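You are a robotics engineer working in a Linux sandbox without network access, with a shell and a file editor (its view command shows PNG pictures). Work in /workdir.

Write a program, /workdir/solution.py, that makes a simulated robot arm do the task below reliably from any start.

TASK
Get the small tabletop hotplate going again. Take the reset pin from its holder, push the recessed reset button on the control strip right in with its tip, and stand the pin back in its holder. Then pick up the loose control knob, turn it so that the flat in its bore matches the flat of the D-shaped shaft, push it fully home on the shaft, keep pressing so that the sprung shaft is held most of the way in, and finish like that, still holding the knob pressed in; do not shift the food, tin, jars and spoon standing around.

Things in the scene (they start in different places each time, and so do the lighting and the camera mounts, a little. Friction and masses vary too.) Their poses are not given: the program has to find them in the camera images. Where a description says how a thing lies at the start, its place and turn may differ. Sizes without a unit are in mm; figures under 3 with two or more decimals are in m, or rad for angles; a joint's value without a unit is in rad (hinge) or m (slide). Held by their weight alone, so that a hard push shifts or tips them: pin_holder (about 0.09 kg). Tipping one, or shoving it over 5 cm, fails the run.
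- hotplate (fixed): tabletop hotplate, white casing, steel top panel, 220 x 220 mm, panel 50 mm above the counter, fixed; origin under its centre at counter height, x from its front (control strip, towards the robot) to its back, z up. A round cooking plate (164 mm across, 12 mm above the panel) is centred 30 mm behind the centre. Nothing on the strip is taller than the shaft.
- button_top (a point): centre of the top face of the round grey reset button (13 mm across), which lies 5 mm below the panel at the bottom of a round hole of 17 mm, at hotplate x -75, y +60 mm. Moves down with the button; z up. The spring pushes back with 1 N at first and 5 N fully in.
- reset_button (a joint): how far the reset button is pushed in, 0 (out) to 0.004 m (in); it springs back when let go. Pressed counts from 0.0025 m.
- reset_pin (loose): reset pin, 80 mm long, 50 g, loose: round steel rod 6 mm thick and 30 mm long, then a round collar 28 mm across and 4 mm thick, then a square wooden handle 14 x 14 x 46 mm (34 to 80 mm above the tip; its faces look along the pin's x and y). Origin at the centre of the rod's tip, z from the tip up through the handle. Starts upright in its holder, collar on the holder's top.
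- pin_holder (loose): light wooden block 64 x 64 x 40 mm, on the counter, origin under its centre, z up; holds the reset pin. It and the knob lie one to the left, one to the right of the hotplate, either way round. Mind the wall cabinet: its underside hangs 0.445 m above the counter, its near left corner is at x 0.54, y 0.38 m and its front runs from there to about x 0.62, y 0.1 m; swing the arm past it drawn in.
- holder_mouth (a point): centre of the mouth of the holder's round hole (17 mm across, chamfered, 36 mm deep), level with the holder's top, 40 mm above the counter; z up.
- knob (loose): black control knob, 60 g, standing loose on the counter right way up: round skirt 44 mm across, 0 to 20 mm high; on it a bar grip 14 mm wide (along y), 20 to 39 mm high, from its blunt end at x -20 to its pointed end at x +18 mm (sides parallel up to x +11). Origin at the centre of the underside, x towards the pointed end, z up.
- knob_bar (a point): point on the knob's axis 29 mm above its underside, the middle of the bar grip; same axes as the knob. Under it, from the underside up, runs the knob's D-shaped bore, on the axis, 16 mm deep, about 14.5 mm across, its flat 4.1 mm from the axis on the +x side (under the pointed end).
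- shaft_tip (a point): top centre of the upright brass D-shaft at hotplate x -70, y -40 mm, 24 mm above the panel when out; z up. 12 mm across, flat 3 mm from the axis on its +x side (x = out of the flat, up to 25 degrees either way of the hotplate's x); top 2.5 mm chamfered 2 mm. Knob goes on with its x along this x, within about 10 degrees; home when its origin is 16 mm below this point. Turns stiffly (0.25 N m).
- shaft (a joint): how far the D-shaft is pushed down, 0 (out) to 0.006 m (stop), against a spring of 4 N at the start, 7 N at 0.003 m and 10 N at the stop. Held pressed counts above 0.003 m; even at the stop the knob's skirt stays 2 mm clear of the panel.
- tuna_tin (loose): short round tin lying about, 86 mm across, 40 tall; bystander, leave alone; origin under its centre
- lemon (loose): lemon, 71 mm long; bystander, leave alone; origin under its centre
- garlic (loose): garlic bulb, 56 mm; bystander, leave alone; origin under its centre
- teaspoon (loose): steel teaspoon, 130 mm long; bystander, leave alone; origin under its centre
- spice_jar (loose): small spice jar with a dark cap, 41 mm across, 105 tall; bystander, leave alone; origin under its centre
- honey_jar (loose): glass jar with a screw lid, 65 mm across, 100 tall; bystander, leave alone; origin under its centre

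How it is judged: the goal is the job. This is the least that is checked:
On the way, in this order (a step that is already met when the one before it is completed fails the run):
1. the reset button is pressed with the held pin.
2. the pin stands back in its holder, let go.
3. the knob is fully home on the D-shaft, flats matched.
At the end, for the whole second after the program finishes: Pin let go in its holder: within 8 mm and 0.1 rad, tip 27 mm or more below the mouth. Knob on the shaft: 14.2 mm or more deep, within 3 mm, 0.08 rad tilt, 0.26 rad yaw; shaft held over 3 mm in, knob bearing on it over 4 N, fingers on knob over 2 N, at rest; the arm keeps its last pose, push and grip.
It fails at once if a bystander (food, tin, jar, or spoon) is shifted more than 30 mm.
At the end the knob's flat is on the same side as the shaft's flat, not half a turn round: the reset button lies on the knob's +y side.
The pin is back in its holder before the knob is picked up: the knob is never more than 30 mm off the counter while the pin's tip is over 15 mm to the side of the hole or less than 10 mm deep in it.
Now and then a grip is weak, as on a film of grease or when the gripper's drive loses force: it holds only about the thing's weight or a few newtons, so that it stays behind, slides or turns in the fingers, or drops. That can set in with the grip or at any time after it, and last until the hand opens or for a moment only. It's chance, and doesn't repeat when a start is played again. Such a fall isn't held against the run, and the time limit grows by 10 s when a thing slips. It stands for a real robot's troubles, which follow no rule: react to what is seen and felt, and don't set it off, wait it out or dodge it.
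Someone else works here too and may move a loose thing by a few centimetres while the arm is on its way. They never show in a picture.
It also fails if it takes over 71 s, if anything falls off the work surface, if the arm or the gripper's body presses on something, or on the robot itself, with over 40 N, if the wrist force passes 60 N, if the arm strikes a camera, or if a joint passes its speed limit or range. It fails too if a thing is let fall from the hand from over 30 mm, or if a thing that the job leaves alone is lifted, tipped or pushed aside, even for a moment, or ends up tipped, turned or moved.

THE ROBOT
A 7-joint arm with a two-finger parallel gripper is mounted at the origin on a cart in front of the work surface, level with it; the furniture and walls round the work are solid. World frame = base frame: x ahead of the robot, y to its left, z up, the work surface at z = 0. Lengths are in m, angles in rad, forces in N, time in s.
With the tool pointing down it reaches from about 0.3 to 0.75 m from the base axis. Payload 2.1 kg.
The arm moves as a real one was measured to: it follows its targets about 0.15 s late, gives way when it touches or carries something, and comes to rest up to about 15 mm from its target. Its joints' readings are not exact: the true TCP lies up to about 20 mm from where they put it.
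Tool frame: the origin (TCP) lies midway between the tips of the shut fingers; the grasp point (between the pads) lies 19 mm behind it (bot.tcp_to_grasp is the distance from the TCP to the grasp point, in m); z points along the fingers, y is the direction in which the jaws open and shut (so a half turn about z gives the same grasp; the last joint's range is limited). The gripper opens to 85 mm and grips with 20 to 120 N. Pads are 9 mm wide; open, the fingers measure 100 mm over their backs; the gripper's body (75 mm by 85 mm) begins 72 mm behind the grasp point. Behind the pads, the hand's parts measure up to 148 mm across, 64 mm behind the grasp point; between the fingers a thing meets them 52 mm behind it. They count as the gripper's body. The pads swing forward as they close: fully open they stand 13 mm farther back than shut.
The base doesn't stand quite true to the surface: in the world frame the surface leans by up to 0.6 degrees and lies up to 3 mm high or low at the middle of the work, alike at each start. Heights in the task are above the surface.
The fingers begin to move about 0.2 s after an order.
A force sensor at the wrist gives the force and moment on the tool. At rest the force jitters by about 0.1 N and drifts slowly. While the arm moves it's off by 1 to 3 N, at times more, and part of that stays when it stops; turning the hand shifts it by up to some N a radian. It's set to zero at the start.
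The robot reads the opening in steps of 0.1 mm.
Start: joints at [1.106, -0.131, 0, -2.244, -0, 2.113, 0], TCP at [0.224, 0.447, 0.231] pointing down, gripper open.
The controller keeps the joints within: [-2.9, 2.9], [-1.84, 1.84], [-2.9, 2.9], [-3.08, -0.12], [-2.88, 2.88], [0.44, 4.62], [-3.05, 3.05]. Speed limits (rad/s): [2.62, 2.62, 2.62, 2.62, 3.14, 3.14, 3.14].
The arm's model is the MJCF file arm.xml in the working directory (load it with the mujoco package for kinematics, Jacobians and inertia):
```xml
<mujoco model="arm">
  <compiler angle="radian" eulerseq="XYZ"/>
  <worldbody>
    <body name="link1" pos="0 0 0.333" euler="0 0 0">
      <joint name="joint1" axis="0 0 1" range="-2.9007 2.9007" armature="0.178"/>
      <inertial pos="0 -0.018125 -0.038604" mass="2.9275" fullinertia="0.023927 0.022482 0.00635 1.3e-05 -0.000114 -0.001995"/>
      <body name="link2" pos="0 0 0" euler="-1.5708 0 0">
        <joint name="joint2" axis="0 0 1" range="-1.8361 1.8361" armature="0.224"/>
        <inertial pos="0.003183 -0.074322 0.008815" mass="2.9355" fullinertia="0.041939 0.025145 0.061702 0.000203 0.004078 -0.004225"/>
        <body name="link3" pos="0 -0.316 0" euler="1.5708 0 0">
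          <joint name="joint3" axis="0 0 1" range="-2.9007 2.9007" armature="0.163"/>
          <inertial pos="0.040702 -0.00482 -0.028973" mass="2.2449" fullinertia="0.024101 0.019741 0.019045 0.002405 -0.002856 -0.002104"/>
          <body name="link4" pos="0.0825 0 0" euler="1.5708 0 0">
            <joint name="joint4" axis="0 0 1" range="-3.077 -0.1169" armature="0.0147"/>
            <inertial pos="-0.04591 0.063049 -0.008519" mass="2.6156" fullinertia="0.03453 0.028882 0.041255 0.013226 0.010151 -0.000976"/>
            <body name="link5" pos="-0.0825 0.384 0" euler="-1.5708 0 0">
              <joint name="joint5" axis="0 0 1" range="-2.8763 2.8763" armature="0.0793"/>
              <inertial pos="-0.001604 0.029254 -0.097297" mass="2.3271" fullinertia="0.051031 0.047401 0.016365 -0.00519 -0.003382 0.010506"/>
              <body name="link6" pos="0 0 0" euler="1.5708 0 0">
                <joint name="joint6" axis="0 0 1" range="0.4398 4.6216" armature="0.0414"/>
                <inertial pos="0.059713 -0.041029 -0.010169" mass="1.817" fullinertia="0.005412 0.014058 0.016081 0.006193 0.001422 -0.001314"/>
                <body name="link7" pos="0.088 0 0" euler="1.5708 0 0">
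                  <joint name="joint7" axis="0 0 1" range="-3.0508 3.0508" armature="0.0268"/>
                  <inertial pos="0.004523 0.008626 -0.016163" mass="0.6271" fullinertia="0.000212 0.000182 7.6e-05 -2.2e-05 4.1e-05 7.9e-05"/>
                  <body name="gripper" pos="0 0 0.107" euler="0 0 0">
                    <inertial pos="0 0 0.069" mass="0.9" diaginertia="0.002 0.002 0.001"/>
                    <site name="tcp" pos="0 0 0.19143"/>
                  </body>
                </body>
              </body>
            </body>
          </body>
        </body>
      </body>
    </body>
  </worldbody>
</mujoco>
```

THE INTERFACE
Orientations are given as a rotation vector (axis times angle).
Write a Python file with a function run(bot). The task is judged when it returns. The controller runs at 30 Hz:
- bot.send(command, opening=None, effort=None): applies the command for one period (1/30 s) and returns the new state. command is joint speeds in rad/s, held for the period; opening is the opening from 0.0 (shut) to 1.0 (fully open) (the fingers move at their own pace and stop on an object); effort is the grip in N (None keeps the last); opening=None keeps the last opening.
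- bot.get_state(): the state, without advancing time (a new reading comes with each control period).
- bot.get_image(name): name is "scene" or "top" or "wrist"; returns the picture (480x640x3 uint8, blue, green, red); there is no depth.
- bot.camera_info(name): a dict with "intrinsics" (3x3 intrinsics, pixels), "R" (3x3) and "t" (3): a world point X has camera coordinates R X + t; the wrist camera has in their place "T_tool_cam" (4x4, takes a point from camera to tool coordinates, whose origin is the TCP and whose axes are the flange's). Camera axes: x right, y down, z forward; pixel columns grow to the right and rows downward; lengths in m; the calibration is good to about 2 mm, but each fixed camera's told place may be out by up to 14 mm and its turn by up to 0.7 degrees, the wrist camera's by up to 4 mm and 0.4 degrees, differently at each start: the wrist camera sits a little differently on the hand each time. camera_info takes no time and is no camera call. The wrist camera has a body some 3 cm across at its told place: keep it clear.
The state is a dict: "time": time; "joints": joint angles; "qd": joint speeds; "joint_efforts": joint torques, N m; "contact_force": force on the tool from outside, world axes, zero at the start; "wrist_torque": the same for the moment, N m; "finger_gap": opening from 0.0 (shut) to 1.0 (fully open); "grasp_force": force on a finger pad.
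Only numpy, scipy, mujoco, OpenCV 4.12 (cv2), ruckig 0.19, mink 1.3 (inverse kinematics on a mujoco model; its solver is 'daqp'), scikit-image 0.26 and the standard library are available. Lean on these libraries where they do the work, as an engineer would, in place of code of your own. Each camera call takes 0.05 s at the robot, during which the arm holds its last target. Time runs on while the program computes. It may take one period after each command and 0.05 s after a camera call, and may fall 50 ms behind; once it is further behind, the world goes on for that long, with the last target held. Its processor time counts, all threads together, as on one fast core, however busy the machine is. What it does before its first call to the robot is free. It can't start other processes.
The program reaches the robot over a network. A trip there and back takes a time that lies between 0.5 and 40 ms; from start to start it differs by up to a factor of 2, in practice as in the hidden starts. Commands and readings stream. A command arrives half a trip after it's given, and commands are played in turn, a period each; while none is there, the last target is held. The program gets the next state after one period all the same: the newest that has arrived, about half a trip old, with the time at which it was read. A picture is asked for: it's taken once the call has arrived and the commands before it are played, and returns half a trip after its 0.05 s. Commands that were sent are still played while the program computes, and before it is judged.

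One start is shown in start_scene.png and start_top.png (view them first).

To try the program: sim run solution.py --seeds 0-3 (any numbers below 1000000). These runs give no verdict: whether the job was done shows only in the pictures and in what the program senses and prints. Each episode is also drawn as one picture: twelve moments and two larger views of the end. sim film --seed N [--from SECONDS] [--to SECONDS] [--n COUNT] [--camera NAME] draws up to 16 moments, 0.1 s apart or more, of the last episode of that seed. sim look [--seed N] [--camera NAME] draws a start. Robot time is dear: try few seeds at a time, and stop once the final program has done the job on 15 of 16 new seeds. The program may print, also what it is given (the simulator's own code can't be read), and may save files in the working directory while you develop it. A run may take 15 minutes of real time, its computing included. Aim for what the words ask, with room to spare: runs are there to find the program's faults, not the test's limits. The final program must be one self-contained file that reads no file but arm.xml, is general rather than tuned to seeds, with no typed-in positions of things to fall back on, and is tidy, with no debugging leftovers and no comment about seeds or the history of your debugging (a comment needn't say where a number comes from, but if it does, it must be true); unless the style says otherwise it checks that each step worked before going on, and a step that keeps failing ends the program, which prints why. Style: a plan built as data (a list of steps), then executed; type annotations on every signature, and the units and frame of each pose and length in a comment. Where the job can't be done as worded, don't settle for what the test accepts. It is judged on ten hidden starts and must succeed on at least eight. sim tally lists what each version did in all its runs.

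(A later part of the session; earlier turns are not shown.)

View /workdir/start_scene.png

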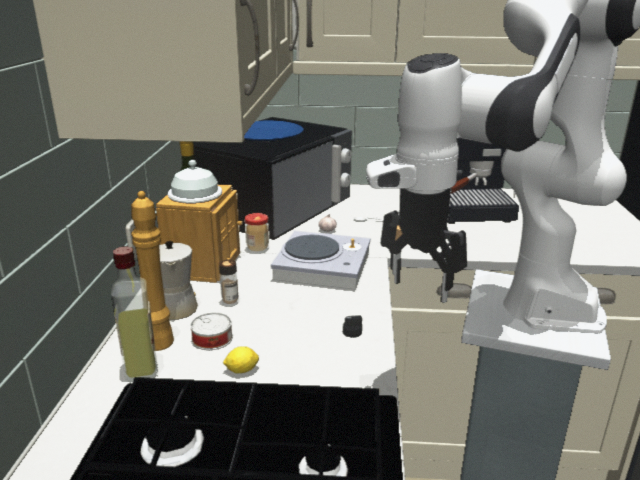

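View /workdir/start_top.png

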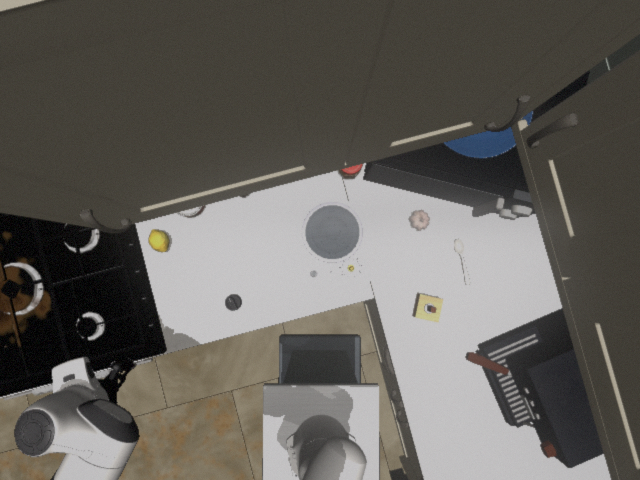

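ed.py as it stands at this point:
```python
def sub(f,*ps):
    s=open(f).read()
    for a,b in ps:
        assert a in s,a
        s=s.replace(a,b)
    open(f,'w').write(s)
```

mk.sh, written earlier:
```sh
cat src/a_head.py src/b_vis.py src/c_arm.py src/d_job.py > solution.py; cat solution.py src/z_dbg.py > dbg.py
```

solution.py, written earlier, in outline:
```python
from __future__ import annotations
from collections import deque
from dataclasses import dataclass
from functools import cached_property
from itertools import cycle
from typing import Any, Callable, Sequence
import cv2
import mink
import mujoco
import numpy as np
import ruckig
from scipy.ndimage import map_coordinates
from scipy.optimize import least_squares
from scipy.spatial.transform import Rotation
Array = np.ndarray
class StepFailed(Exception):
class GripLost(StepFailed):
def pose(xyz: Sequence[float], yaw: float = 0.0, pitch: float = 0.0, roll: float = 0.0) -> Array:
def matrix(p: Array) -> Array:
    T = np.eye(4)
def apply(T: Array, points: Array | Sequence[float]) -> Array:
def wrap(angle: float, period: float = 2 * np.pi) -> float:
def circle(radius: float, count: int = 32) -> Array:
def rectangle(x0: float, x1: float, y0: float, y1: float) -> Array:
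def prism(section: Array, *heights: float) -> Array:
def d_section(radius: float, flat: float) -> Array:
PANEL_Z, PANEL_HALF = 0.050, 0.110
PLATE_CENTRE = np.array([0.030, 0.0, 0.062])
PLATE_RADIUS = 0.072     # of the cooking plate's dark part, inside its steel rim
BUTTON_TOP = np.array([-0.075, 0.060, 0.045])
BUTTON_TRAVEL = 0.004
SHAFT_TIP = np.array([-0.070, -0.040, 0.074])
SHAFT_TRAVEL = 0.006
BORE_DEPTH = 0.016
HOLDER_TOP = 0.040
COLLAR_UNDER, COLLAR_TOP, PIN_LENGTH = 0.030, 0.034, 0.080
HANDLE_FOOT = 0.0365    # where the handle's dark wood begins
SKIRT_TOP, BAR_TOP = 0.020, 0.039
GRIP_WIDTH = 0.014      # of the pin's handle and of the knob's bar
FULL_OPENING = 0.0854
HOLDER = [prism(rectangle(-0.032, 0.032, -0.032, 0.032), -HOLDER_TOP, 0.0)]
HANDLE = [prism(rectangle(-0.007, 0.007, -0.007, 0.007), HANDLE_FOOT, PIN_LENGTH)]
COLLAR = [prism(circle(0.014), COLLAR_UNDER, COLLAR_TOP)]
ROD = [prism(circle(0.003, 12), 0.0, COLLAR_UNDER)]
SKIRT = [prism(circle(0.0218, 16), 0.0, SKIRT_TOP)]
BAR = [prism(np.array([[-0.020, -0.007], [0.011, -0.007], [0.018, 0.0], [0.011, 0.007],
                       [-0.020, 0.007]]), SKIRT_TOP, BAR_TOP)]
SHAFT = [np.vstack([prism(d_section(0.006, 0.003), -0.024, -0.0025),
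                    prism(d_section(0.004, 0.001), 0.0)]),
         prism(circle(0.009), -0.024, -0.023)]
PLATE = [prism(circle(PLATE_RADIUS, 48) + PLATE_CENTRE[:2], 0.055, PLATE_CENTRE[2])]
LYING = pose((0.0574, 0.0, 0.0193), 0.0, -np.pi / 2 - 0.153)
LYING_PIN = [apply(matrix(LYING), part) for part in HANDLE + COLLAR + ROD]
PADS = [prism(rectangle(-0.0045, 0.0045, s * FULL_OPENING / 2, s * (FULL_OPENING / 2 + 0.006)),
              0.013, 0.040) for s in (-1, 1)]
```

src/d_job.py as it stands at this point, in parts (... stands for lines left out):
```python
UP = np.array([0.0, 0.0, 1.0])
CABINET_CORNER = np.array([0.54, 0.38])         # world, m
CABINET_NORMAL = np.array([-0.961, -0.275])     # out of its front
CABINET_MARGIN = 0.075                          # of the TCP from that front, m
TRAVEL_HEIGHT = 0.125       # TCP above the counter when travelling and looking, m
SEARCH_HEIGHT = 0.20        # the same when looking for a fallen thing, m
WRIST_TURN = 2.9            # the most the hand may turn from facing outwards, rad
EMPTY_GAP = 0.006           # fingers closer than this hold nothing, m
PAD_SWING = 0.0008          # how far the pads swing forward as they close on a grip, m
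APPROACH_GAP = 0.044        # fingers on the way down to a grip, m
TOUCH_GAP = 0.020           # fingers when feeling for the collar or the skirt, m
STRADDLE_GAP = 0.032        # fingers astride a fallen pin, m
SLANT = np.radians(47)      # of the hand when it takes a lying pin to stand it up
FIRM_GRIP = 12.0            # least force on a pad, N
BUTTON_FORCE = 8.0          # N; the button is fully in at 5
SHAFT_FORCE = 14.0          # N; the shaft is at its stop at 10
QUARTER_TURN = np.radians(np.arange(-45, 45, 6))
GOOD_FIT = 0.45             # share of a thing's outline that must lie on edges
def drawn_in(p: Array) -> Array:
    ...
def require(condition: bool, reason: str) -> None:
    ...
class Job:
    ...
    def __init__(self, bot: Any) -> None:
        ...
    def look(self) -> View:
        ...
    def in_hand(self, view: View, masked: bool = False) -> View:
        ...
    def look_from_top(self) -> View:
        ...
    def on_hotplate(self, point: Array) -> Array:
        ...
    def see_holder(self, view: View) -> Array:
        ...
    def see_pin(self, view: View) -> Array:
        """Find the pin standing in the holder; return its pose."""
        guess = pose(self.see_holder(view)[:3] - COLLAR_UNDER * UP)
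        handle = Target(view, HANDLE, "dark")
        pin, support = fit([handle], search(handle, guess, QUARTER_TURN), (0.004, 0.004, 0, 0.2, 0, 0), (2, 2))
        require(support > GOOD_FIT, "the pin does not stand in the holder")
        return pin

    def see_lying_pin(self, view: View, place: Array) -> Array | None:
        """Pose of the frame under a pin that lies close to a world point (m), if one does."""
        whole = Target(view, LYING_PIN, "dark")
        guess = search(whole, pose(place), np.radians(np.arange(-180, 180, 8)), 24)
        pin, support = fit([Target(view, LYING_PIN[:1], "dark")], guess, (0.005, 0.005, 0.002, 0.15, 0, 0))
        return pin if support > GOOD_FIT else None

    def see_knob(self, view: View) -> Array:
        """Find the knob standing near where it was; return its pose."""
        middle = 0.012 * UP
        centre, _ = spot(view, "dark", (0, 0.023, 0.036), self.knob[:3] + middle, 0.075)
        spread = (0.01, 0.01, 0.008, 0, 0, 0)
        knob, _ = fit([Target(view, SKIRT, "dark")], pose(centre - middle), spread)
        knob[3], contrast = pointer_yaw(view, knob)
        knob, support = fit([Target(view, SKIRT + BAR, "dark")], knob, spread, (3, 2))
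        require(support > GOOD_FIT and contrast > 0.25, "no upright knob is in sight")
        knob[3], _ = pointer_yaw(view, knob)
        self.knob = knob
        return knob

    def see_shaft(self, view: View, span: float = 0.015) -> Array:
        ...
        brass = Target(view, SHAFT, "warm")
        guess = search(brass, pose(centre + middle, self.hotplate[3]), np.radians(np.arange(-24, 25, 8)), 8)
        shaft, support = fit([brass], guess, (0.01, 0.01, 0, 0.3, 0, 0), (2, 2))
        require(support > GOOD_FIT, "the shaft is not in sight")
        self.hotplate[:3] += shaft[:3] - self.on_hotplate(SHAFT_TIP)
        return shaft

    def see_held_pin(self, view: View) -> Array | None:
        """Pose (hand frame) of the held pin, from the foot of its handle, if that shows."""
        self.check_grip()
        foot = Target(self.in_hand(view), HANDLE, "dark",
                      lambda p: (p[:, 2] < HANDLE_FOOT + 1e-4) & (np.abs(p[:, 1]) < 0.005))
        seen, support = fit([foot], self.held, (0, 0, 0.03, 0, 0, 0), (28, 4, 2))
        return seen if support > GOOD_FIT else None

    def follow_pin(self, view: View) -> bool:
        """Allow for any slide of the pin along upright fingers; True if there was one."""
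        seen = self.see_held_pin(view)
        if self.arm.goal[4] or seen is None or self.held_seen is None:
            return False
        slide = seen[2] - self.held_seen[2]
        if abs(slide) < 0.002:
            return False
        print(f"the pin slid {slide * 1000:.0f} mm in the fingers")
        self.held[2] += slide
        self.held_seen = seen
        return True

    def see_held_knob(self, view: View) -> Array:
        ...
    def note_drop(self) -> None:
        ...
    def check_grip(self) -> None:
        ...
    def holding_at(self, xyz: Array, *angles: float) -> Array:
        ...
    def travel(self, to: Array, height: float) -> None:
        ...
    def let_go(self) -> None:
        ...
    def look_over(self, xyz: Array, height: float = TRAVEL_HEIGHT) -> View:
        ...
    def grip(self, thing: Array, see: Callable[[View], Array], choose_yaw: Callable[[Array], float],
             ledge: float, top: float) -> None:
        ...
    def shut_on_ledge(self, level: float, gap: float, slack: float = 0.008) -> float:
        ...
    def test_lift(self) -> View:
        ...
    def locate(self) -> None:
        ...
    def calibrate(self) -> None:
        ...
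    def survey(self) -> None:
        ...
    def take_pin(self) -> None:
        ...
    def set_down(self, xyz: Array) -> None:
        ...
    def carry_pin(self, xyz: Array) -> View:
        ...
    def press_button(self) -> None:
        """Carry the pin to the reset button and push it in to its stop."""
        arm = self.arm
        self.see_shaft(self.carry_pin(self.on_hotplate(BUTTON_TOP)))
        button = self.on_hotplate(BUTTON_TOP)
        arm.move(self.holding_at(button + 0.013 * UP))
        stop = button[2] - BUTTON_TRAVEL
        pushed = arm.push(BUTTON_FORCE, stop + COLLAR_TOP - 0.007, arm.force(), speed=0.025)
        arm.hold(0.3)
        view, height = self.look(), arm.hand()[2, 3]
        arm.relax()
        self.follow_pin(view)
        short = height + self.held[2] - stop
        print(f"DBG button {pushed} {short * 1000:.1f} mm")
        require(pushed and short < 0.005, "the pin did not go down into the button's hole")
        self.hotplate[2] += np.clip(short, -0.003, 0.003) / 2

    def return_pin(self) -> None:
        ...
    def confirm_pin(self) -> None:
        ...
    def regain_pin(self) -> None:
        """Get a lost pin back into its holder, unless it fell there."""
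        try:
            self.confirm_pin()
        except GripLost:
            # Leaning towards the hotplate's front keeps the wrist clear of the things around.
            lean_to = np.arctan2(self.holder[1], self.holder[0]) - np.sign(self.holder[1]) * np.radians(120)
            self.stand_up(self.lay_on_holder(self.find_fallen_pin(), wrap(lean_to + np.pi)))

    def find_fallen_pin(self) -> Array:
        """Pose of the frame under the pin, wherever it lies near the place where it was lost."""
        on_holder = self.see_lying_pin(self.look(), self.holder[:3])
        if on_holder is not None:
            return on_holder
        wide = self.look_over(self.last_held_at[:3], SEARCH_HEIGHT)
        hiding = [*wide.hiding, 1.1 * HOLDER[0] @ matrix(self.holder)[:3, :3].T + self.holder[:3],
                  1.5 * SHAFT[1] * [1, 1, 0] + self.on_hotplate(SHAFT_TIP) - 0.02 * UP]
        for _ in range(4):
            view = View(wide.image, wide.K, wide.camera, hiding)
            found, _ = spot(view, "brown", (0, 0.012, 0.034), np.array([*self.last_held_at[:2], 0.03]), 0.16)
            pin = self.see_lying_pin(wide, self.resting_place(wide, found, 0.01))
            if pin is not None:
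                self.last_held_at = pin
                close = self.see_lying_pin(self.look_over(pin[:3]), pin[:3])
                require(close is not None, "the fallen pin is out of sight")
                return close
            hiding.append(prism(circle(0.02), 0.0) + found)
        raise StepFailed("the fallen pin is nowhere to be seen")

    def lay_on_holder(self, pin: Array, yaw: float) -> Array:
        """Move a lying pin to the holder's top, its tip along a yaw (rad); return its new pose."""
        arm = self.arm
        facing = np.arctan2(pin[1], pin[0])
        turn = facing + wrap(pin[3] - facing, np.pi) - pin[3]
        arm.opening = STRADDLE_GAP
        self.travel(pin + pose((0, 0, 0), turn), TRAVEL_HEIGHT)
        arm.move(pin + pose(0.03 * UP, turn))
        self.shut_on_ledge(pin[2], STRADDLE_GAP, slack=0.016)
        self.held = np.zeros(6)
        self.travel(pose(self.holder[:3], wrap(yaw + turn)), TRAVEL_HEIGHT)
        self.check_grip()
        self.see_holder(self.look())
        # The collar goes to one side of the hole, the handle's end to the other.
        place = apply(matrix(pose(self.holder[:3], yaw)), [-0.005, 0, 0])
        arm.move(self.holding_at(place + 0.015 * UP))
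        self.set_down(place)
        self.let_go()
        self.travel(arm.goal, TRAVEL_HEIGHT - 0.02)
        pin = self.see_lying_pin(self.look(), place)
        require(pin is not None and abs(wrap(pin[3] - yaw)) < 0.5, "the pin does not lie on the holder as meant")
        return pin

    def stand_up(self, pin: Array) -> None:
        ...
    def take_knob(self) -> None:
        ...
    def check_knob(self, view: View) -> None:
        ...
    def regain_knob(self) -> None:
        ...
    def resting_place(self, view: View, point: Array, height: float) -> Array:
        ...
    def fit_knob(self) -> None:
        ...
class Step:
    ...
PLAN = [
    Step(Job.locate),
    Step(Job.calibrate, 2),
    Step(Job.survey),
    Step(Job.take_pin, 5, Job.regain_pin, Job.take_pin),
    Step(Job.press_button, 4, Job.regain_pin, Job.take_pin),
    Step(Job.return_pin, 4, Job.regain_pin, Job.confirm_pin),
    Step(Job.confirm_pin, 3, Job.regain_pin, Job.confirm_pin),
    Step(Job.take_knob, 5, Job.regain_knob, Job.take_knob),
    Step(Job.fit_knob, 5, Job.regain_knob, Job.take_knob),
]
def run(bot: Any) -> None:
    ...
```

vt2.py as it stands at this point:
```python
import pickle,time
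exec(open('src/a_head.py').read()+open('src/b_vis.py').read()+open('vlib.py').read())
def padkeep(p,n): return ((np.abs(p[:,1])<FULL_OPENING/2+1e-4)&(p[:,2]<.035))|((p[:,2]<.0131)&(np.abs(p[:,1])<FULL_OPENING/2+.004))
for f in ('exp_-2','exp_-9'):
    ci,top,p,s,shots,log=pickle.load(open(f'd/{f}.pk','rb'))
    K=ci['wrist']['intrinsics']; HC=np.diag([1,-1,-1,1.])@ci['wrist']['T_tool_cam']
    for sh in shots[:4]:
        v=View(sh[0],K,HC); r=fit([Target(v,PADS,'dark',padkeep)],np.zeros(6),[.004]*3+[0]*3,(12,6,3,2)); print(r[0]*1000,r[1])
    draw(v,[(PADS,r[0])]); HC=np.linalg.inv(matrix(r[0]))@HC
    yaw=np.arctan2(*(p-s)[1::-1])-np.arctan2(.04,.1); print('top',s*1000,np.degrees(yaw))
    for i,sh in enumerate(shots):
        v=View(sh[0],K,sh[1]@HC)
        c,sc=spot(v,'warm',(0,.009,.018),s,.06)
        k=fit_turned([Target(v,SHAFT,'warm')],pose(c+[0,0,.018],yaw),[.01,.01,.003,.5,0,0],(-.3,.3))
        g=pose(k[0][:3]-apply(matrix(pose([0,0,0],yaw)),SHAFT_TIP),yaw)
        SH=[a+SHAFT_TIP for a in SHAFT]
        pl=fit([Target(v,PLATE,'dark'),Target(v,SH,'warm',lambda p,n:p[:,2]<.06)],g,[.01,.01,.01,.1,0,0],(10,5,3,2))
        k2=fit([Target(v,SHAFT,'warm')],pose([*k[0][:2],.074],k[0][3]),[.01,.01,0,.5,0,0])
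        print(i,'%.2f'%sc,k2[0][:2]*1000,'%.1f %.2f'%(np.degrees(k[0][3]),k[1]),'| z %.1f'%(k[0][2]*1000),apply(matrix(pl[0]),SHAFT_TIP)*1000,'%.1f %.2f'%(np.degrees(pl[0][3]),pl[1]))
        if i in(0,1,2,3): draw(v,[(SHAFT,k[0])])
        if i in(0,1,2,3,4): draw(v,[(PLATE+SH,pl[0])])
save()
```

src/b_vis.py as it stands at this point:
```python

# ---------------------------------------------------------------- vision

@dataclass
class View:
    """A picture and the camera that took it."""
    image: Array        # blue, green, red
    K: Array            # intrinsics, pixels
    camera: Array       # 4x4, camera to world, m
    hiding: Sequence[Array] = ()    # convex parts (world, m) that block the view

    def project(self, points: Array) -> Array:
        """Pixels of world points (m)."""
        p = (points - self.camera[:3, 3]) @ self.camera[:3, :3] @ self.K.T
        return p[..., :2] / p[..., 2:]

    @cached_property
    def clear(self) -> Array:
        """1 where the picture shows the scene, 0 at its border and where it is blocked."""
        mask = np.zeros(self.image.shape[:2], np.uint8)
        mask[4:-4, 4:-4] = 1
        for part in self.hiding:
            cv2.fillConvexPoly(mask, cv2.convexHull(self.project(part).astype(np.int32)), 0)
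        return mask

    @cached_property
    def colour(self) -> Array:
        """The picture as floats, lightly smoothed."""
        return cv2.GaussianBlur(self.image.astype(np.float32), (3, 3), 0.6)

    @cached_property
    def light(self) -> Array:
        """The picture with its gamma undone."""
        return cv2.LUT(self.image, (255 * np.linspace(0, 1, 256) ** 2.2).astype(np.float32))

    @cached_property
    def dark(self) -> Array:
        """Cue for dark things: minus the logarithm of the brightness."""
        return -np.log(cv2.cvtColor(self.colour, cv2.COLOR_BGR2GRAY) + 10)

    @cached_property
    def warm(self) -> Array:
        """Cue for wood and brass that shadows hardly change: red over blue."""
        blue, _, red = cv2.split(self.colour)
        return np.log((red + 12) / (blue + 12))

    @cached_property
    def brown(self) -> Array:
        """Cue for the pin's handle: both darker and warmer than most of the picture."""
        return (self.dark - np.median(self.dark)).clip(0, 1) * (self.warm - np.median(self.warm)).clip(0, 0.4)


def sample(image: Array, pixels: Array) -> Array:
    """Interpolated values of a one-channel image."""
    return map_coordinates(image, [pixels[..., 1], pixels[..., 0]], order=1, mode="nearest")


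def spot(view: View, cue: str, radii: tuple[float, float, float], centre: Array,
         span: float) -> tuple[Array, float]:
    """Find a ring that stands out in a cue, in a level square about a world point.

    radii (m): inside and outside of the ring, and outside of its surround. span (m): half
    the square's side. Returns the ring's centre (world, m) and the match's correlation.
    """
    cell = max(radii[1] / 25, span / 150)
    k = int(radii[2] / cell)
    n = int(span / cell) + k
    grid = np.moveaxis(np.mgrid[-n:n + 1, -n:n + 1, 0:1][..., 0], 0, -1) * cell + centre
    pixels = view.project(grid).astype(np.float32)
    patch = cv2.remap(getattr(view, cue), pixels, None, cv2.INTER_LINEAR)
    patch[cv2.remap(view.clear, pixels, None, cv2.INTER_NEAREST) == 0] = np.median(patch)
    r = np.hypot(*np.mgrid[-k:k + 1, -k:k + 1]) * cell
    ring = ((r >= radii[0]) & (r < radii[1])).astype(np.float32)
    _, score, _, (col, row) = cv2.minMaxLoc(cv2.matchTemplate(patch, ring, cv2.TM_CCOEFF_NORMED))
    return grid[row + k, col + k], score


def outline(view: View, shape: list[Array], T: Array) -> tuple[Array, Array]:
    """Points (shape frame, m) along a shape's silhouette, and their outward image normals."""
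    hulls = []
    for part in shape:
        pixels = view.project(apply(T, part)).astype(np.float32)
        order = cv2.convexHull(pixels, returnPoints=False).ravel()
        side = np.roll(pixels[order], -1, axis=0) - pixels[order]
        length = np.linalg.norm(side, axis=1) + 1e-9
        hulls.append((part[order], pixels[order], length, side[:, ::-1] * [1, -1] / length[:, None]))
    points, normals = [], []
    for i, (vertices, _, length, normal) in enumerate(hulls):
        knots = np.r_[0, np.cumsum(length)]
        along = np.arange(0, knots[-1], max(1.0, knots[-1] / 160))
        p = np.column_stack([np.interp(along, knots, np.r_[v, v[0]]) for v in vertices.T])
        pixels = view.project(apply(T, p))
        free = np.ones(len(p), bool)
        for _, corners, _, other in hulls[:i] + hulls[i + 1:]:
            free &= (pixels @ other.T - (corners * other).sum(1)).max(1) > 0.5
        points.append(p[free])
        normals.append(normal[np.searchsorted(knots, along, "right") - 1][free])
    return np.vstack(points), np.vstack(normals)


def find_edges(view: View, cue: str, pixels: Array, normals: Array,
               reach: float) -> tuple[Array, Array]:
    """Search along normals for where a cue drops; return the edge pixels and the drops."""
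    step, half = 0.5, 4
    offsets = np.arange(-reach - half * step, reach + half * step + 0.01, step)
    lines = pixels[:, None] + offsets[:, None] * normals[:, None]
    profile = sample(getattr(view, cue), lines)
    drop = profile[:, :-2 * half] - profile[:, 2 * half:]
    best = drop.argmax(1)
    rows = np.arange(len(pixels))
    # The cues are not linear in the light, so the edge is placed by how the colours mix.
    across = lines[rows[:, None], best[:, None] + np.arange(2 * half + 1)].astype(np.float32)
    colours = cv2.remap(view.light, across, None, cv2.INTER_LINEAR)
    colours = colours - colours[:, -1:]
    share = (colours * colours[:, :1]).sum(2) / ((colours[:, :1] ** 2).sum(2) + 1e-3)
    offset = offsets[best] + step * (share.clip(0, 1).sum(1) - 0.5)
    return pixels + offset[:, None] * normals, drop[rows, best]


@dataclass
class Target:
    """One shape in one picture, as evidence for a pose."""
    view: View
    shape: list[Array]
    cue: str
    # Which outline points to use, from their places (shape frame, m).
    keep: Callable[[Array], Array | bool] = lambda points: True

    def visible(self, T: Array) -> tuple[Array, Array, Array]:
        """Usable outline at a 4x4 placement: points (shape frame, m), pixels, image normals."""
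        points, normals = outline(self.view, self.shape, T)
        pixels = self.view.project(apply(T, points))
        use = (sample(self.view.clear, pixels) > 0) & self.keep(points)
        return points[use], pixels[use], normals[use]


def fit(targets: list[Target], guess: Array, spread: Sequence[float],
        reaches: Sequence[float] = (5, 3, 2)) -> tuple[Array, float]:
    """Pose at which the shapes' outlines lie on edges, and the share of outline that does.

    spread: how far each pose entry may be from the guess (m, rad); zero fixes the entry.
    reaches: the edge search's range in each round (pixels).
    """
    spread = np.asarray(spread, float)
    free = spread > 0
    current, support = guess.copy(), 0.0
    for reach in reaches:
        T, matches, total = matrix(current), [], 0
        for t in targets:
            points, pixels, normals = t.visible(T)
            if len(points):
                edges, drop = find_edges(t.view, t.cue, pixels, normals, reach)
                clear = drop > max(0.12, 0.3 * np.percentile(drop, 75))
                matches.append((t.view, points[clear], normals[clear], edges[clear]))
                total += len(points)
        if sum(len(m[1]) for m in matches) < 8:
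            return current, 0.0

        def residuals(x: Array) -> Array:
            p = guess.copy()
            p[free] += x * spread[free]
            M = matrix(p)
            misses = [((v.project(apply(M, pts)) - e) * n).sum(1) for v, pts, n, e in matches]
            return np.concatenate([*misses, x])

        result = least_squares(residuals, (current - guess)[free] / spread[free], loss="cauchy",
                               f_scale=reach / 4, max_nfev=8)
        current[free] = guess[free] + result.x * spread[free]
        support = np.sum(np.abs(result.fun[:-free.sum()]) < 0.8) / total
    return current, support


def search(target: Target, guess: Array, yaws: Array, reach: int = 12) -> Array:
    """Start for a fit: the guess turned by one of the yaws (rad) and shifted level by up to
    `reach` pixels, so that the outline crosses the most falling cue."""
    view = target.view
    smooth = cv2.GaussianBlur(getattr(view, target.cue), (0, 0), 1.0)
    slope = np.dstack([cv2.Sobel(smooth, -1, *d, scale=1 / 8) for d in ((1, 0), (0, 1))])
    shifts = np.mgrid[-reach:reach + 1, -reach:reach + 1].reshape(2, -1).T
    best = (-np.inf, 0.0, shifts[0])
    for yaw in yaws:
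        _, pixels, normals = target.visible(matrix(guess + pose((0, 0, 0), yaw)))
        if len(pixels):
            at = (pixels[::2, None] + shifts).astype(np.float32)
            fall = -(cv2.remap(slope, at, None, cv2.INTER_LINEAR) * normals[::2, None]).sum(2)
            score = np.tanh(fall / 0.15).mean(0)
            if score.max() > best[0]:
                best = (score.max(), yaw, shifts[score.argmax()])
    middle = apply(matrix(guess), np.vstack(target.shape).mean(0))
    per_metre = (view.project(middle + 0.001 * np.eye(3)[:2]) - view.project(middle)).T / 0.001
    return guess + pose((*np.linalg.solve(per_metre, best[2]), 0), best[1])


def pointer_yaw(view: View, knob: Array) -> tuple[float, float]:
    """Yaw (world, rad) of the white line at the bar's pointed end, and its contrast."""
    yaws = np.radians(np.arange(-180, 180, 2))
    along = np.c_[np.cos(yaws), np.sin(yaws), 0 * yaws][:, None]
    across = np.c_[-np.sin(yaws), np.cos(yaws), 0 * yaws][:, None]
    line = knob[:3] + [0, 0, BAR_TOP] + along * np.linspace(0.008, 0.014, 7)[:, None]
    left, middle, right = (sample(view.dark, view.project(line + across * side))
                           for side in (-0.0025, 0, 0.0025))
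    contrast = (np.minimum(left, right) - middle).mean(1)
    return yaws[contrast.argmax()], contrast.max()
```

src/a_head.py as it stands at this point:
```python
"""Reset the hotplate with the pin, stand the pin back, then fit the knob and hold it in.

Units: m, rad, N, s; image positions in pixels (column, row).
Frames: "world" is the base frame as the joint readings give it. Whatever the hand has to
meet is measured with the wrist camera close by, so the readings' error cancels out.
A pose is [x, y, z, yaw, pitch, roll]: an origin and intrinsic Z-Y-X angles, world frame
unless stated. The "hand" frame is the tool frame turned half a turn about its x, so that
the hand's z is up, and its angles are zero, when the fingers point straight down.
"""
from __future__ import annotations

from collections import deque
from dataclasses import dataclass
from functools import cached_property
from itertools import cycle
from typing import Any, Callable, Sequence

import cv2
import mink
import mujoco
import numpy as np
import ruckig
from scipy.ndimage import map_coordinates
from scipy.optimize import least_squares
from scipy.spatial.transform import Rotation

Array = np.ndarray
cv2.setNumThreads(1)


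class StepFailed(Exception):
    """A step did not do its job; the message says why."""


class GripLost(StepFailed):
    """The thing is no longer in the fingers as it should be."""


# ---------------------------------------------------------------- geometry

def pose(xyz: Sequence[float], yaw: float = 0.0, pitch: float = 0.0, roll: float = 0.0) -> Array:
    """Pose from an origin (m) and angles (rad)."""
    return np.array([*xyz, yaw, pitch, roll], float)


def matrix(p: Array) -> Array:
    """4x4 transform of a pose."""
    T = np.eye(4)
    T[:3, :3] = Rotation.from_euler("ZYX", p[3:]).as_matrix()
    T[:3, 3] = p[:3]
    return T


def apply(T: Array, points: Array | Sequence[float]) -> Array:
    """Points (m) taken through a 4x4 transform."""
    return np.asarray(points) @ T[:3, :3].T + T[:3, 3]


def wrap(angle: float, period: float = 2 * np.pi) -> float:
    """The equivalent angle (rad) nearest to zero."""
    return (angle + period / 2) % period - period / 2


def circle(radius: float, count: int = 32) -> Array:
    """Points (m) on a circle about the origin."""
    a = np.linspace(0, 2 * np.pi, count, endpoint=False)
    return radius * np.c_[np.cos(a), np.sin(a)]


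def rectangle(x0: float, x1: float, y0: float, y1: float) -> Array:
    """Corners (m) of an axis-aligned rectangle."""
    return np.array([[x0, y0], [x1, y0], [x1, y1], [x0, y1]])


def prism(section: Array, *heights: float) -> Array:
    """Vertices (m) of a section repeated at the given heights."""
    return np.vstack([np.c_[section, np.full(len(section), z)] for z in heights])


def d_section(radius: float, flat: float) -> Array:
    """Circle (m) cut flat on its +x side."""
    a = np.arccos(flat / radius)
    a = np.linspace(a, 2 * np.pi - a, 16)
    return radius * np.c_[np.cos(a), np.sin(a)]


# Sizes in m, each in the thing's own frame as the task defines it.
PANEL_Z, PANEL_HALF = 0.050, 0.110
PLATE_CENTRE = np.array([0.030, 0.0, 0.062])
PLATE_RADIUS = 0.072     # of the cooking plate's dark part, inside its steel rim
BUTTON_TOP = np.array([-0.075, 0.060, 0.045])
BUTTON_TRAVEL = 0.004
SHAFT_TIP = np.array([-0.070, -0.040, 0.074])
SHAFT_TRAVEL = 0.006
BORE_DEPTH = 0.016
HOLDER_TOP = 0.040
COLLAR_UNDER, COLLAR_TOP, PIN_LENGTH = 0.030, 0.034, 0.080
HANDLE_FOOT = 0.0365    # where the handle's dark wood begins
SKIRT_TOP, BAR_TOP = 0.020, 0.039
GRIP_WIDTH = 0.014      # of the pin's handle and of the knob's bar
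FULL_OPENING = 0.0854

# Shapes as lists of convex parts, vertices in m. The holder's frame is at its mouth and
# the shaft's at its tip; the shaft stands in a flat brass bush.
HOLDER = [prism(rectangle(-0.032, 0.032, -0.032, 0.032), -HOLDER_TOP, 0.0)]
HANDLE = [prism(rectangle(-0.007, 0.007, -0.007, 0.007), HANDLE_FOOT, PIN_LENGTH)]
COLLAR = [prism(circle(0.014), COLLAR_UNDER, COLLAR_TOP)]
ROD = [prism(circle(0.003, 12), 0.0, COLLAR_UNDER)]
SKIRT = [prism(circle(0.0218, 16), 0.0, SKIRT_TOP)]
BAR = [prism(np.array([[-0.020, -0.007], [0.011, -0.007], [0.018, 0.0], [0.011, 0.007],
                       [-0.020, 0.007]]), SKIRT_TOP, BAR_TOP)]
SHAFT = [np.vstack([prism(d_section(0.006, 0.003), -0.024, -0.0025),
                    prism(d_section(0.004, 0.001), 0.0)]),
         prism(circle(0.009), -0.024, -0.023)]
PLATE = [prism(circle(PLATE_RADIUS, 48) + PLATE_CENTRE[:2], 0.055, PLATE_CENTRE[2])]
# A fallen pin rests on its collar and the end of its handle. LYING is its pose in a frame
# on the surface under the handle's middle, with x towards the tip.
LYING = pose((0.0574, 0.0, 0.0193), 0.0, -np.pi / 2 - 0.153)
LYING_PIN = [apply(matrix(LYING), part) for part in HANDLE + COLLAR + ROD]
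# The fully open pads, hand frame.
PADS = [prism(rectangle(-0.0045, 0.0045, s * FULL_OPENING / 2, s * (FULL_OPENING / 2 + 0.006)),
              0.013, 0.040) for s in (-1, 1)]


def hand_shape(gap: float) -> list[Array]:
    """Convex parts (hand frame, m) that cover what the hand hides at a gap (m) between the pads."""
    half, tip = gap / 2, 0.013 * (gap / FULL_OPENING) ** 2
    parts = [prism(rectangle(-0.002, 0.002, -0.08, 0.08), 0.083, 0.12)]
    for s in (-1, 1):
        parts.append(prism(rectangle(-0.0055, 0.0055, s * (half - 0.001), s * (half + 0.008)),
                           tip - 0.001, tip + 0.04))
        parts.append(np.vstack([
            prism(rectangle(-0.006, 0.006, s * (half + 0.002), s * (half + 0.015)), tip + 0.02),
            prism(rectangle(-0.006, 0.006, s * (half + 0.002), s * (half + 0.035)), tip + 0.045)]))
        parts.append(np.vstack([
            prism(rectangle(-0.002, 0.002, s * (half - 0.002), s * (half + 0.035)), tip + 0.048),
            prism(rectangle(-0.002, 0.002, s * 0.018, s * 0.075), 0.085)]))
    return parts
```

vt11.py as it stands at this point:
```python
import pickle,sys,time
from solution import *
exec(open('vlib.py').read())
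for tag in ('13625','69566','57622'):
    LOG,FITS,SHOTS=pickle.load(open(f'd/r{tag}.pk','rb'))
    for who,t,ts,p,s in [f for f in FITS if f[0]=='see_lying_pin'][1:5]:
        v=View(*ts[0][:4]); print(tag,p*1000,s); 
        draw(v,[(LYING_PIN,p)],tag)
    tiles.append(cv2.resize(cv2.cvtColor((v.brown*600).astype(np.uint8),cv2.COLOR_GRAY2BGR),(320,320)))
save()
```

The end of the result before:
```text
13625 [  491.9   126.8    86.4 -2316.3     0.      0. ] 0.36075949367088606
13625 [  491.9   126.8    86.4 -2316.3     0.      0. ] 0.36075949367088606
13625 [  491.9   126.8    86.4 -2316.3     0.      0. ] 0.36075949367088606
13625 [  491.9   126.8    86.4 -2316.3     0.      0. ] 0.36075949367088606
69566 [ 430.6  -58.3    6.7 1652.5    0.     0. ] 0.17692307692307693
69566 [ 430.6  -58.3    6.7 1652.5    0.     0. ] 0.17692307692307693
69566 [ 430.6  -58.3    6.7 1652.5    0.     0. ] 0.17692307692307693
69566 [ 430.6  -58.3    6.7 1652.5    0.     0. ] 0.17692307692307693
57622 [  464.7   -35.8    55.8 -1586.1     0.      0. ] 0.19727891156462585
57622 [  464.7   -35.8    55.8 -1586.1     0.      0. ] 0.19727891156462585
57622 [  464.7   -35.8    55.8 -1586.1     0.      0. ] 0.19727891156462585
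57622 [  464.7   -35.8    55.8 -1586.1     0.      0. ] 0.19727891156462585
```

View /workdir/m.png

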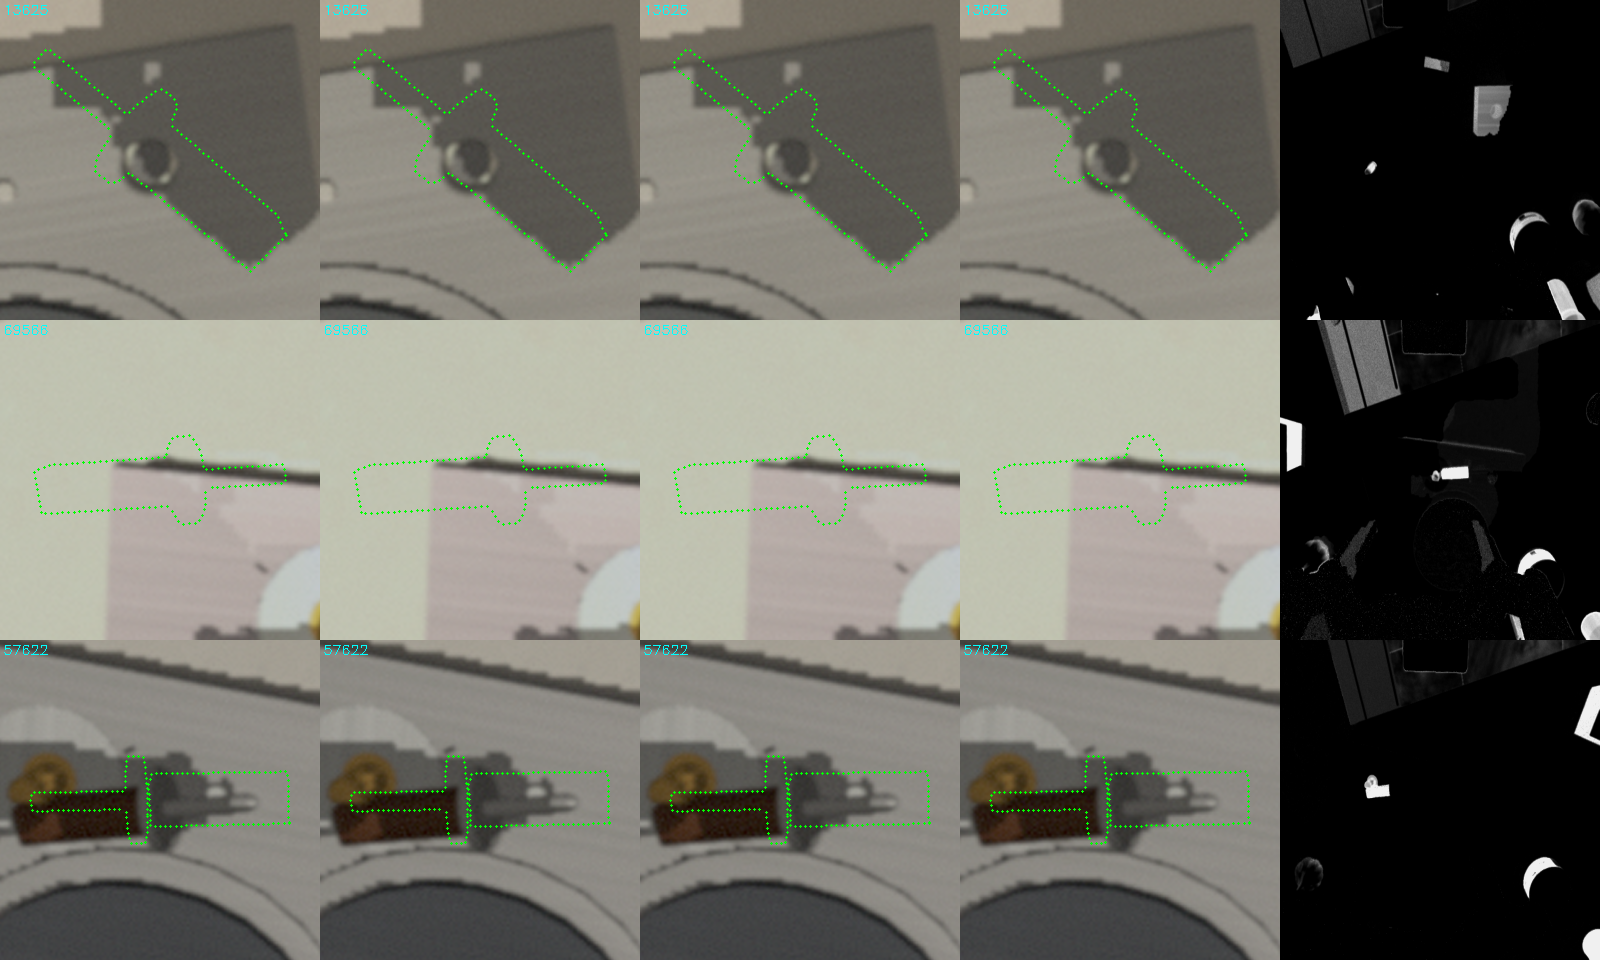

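```bash
cd /workdir; python - <<'E'
from ed import sub
d=open('src/d_job.py').read()
def cut(a,b,new):
    global d
    i=d.index(a); j=d.index(b,i); d=d[:i]+new+d[j:]
cut('    def see_lying_pin','    def see_knob','''    def see_lying_pin(self, view: View, place: Array) -> Array | None:
        """Pose of the frame under a pin that lies close to a world point (m), if one does."""
        handle, steel = Target(view, LYING_PIN[:1], "dark"), Target(view, LYING_PIN[1:], "dark")
        guess = search(handle, pose(place), np.radians(np.arange(0, 180, 8)), 14)
        fits = [fit([handle], guess + pose((0, 0, 0), turn), (0.005, 0.005, 0.002, 0.15, 0, 0))
                for turn in (0.0, np.pi)]
        pin, support = max(fits, key=lambda f: edge_strength(steel, f[0]))
        return pin if support > GOOD_FIT else None

''')
cut('    def see_held_pin','    def follow_pin','''    def see_held_pin(self, view: View) -> Array | None:
        """Pose (hand frame) of the held pin, from where the wood of its handle ends, if that shows."""
        self.check_grip()
        view = self.in_hand(view)
        heights = np.arange(0.012, -0.045, -0.001)
        face = np.array([[(self.held[0] - GRIP_WIDTH / 2, y, z) for y in (-0.002, 0, 0.002)] for z in heights])
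        warmth = sample(view.warm, view.project(face)).mean(1)
        end = heights[np.argmax(warmth < 0.55 * np.median(warmth[:5]))]
        foot = Target(view, HANDLE, "dark", lambda p: (p[:, 2] < HANDLE_FOOT + 1e-4) & (np.abs(p[:, 1]) < 0.005))
        seen, support = fit([foot], pose((self.held[0], 0, end - HANDLE_FOOT)), (0, 0, 0.01, 0, 0, 0))
        return seen if support > GOOD_FIT else None

''')
cut('        wide = self.look_over(self.last','    def lay_on_holder','''        wide = self.look_over(self.last_held_at[:3], SEARCH_HEIGHT)
        for ray in brown_blobs(wide):
            place = self.resting_place(wide, ray, 0.01)
            if np.linalg.norm((place - self.last_held_at[:3])[:2]) < 0.25:
                pin = self.see_lying_pin(wide, place)
                if pin is not None and np.linalg.norm((pin - self.holder)[:2]) > 0.04:
                    close = self.see_lying_pin(self.look_over(pin[:3]), pin[:3])
                    return pin if close is None else close
        raise StepFailed("the fallen pin is nowhere to be seen")

''')
open('src/d_job.py','w').write(d)
sub('src/b_vis.py',('''
    @cached_property
    def brown(self) -> Array:
        """Cue for the pin's handle: both darker and warmer than most of the picture."""
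        return (self.dark - np.median(self.dark)).clip(0, 1) * (self.warm - np.median(self.warm)).clip(0, 0.4)
''',''),('def pointer_yaw','''def edge_strength(target: Target, p: Array) -> float:
    """How much the picture changes, either way, across a shape's outline at a pose."""
    _, pixels, normals = target.visible(matrix(p))
    change = sum(np.abs(sample(cue, pixels + 1.5 * normals) - sample(cue, pixels - 1.5 * normals))
                 for cue in (target.view.dark, target.view.warm))
    return np.minimum(change, 0.3).sum()


def brown_blobs(view: View) -> list[Array]:
    """Points (world, m) in line with the dark brown blobs, those most like a lying handle first."""
    brown = (view.dark - np.median(view.dark)).clip(0, 1) * (view.warm - np.median(view.warm)).clip(0, 0.4)
    metres_per_pixel = view.camera[2, 3] / view.K[0, 0]
    blobs = []
    for region in regionprops(label((brown > 0.08) & (view.clear > 0))):
        size = np.array([region.axis_major_length, region.axis_minor_length]) * metres_per_pixel
        mismatch = np.abs(np.log((size + 1e-4) / [0.055, 0.020])).sum()
        if mismatch < 1.2:
            ray = np.linalg.solve(view.K, [*region.centroid[::-1], 1.0])
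            blobs.append((mismatch, apply(view.camera, 0.3 * ray)))
    return [point for _, point in sorted(blobs, key=lambda blob: blob[0])]


def pointer_yaw'''))
sub('src/a_head.py',("import Rotation\n","import Rotation\nfrom skimage.measure import label, regionprops\n"))
sub('src/d_job.py',('''        self.see_shaft(self.carry_pin(self.on_hotplate(BUTTON_TOP)))
''','''        view = self.carry_pin(self.on_hotplate(BUTTON_TOP))
        if self.held[2] < -COLLAR_TOP - 0.015:
            raise GripLost("too little of the handle is left in the fingers")
        self.see_shaft(view)
'''),('''unless it fell there."""
        try:''','''unless it fell there."""
        if self.arm.opening == 0.0 and self.arm.gap() > EMPTY_GAP and not self.arm.goal[4] and self.held[2]:
            return self.return_pin()
        try:'''))
E
sh mk.sh; cat > vt11.py <<'E'
import pickle,sys,time,glob
from solution import *
exec(open('vlib.py').read())
for tag,hp in (('13625',[.5779,.0634,.0072,.1705]),('69566',[.5406,.0517,.0067,-.098]),('57622',[.5372,-.0664,.0061,-.176])):
    LOG,FITS,SHOTS=pickle.load(open(f'd/r{tag}.pk','rb')); v=View(*SHOTS[-1][1:5]); j=Job.__new__(Job); j.hotplate=pose(hp[:3],hp[3])
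    t=time.time(); B=brown_blobs(v); print(len(B),time.time()-t)
    for b in B:
        pl=j.resting_place(v,b,.01); p=j.see_lying_pin(v,pl); print(tag,pl*1000,p if p is None else p*1000,time.time()-t)
        if p is not None: draw(v,[(LYING_PIN,p)],tag)
save()
class A:
    def gap(s): return .012
for f in sorted(glob.glob('d/r*.pk')):
    LOG,FITS,SHOTS=pickle.load(open(f,'rb')); o=[]
    for who,t,ts,p,s in FITS:
        if who=='see_held_pin':
            j=Job.__new__(Job); j.arm=A(); j.K,j.camera=ts[0][1:3]; j.held=p; r=j.see_held_pin(View(*ts[0][:3])); o.append('%.0f/%s'%(p[2]*1e3,r if r is None else '%.0f'%(r[2]*1e3)))
    print(f,*o)
E
python vt11.py
```

View /workdir/m.png

```text
6 0.08928537368774414
13625 [386.1 123.3   7.2] [ 387.   123.3   16.2 4554.8    0.     0. ] 0.14861202239990234
13625 [752.4 488.2   7.2] None 0.20790863037109375
13625 [621.2 312.2   7.2] None 0.2635643482208252
13625 [602.1 425.7   7.2] None 0.32125401496887207
13625 [773.3 422.9   7.2] None 0.36711955070495605
13625 [513.3  12.9  57.2] None 0.4306941032409668
5 0.015087127685546875
69566 [616.4 242.7   6.7] None 0.06863880157470703
69566 [462.7  44.2  56.7] [ 462.    49.8   55.8 4733.1    0.     0. ] 0.12866473197937012
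69566 [759.9 383.5   6.7] None 0.1817631721496582
69566 [ 431.9 -252.8    6.7] [ 428.4 -204.3   70.2 2805.8    0.     0. ] 0.24057888984680176
69566 [ 589.8 -239.5    6.7] None 0.2890167236328125
6 0.010570764541625977
57622 [466.8 -85.7  56.1] [ 472.5  -82.4   48.5 1704.5    0.     0. ] 0.07294487953186035
57622 [611.7 233.    6.1] None 0.13367772102355957
57622 [764.5 383.3   6.1] None 0.18074560165405273
57622 [ 603.1 -242.3    6.1] None 0.23479080200195312
57622 [379.  288.2   6.1] [ 384.1  239.5   69.1 5879.7    0.     0. ] 0.29087209701538086
57622 [296.6 192.4   6.1] [ 299.5  201.7    6.2 4965.2    0.     0. ] 0.33934521675109863
d/r01427.pk -35/-35 -35/-35 -35/-35 -35/-35 -35/-35 -35/-35
d/r05797.pk -36/-36 -36/-36 -36/-36 -36/-36 -36/-36 -36/-36
d/r11756.pk -36/-36 -36/-36 -36/-36 -36/-36 -36/-36 -36/-36 -36/-36 -36/-36 -36/-36
d/r13625.pk -36/-36 -36/-36 -56/None -24/None -7/None
d/r15387.pk -34/-34 -34/-34 -34/-34 -34/-34
d/r17627.pk -34/-34 -34/-34 -34/-34 -34/-34 -34/-34 -34/-34
d/r55389.pk -28/-28 -28/-28 -29/-29 -28/-28 -29/-29
d/r57401.pk -37/-37 -37/-37 -37/-37 -37/-37 -37/-37 -37/-37
d/r57622.pk -36/-36 -36/-36
d/r64699.pk -37/-37 -37/-37 -37/-37 -37/-37 -37/-37 -37/-37
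d/r69566.pk -34/-34 -34/-34 -34/-34 -34/-34
```

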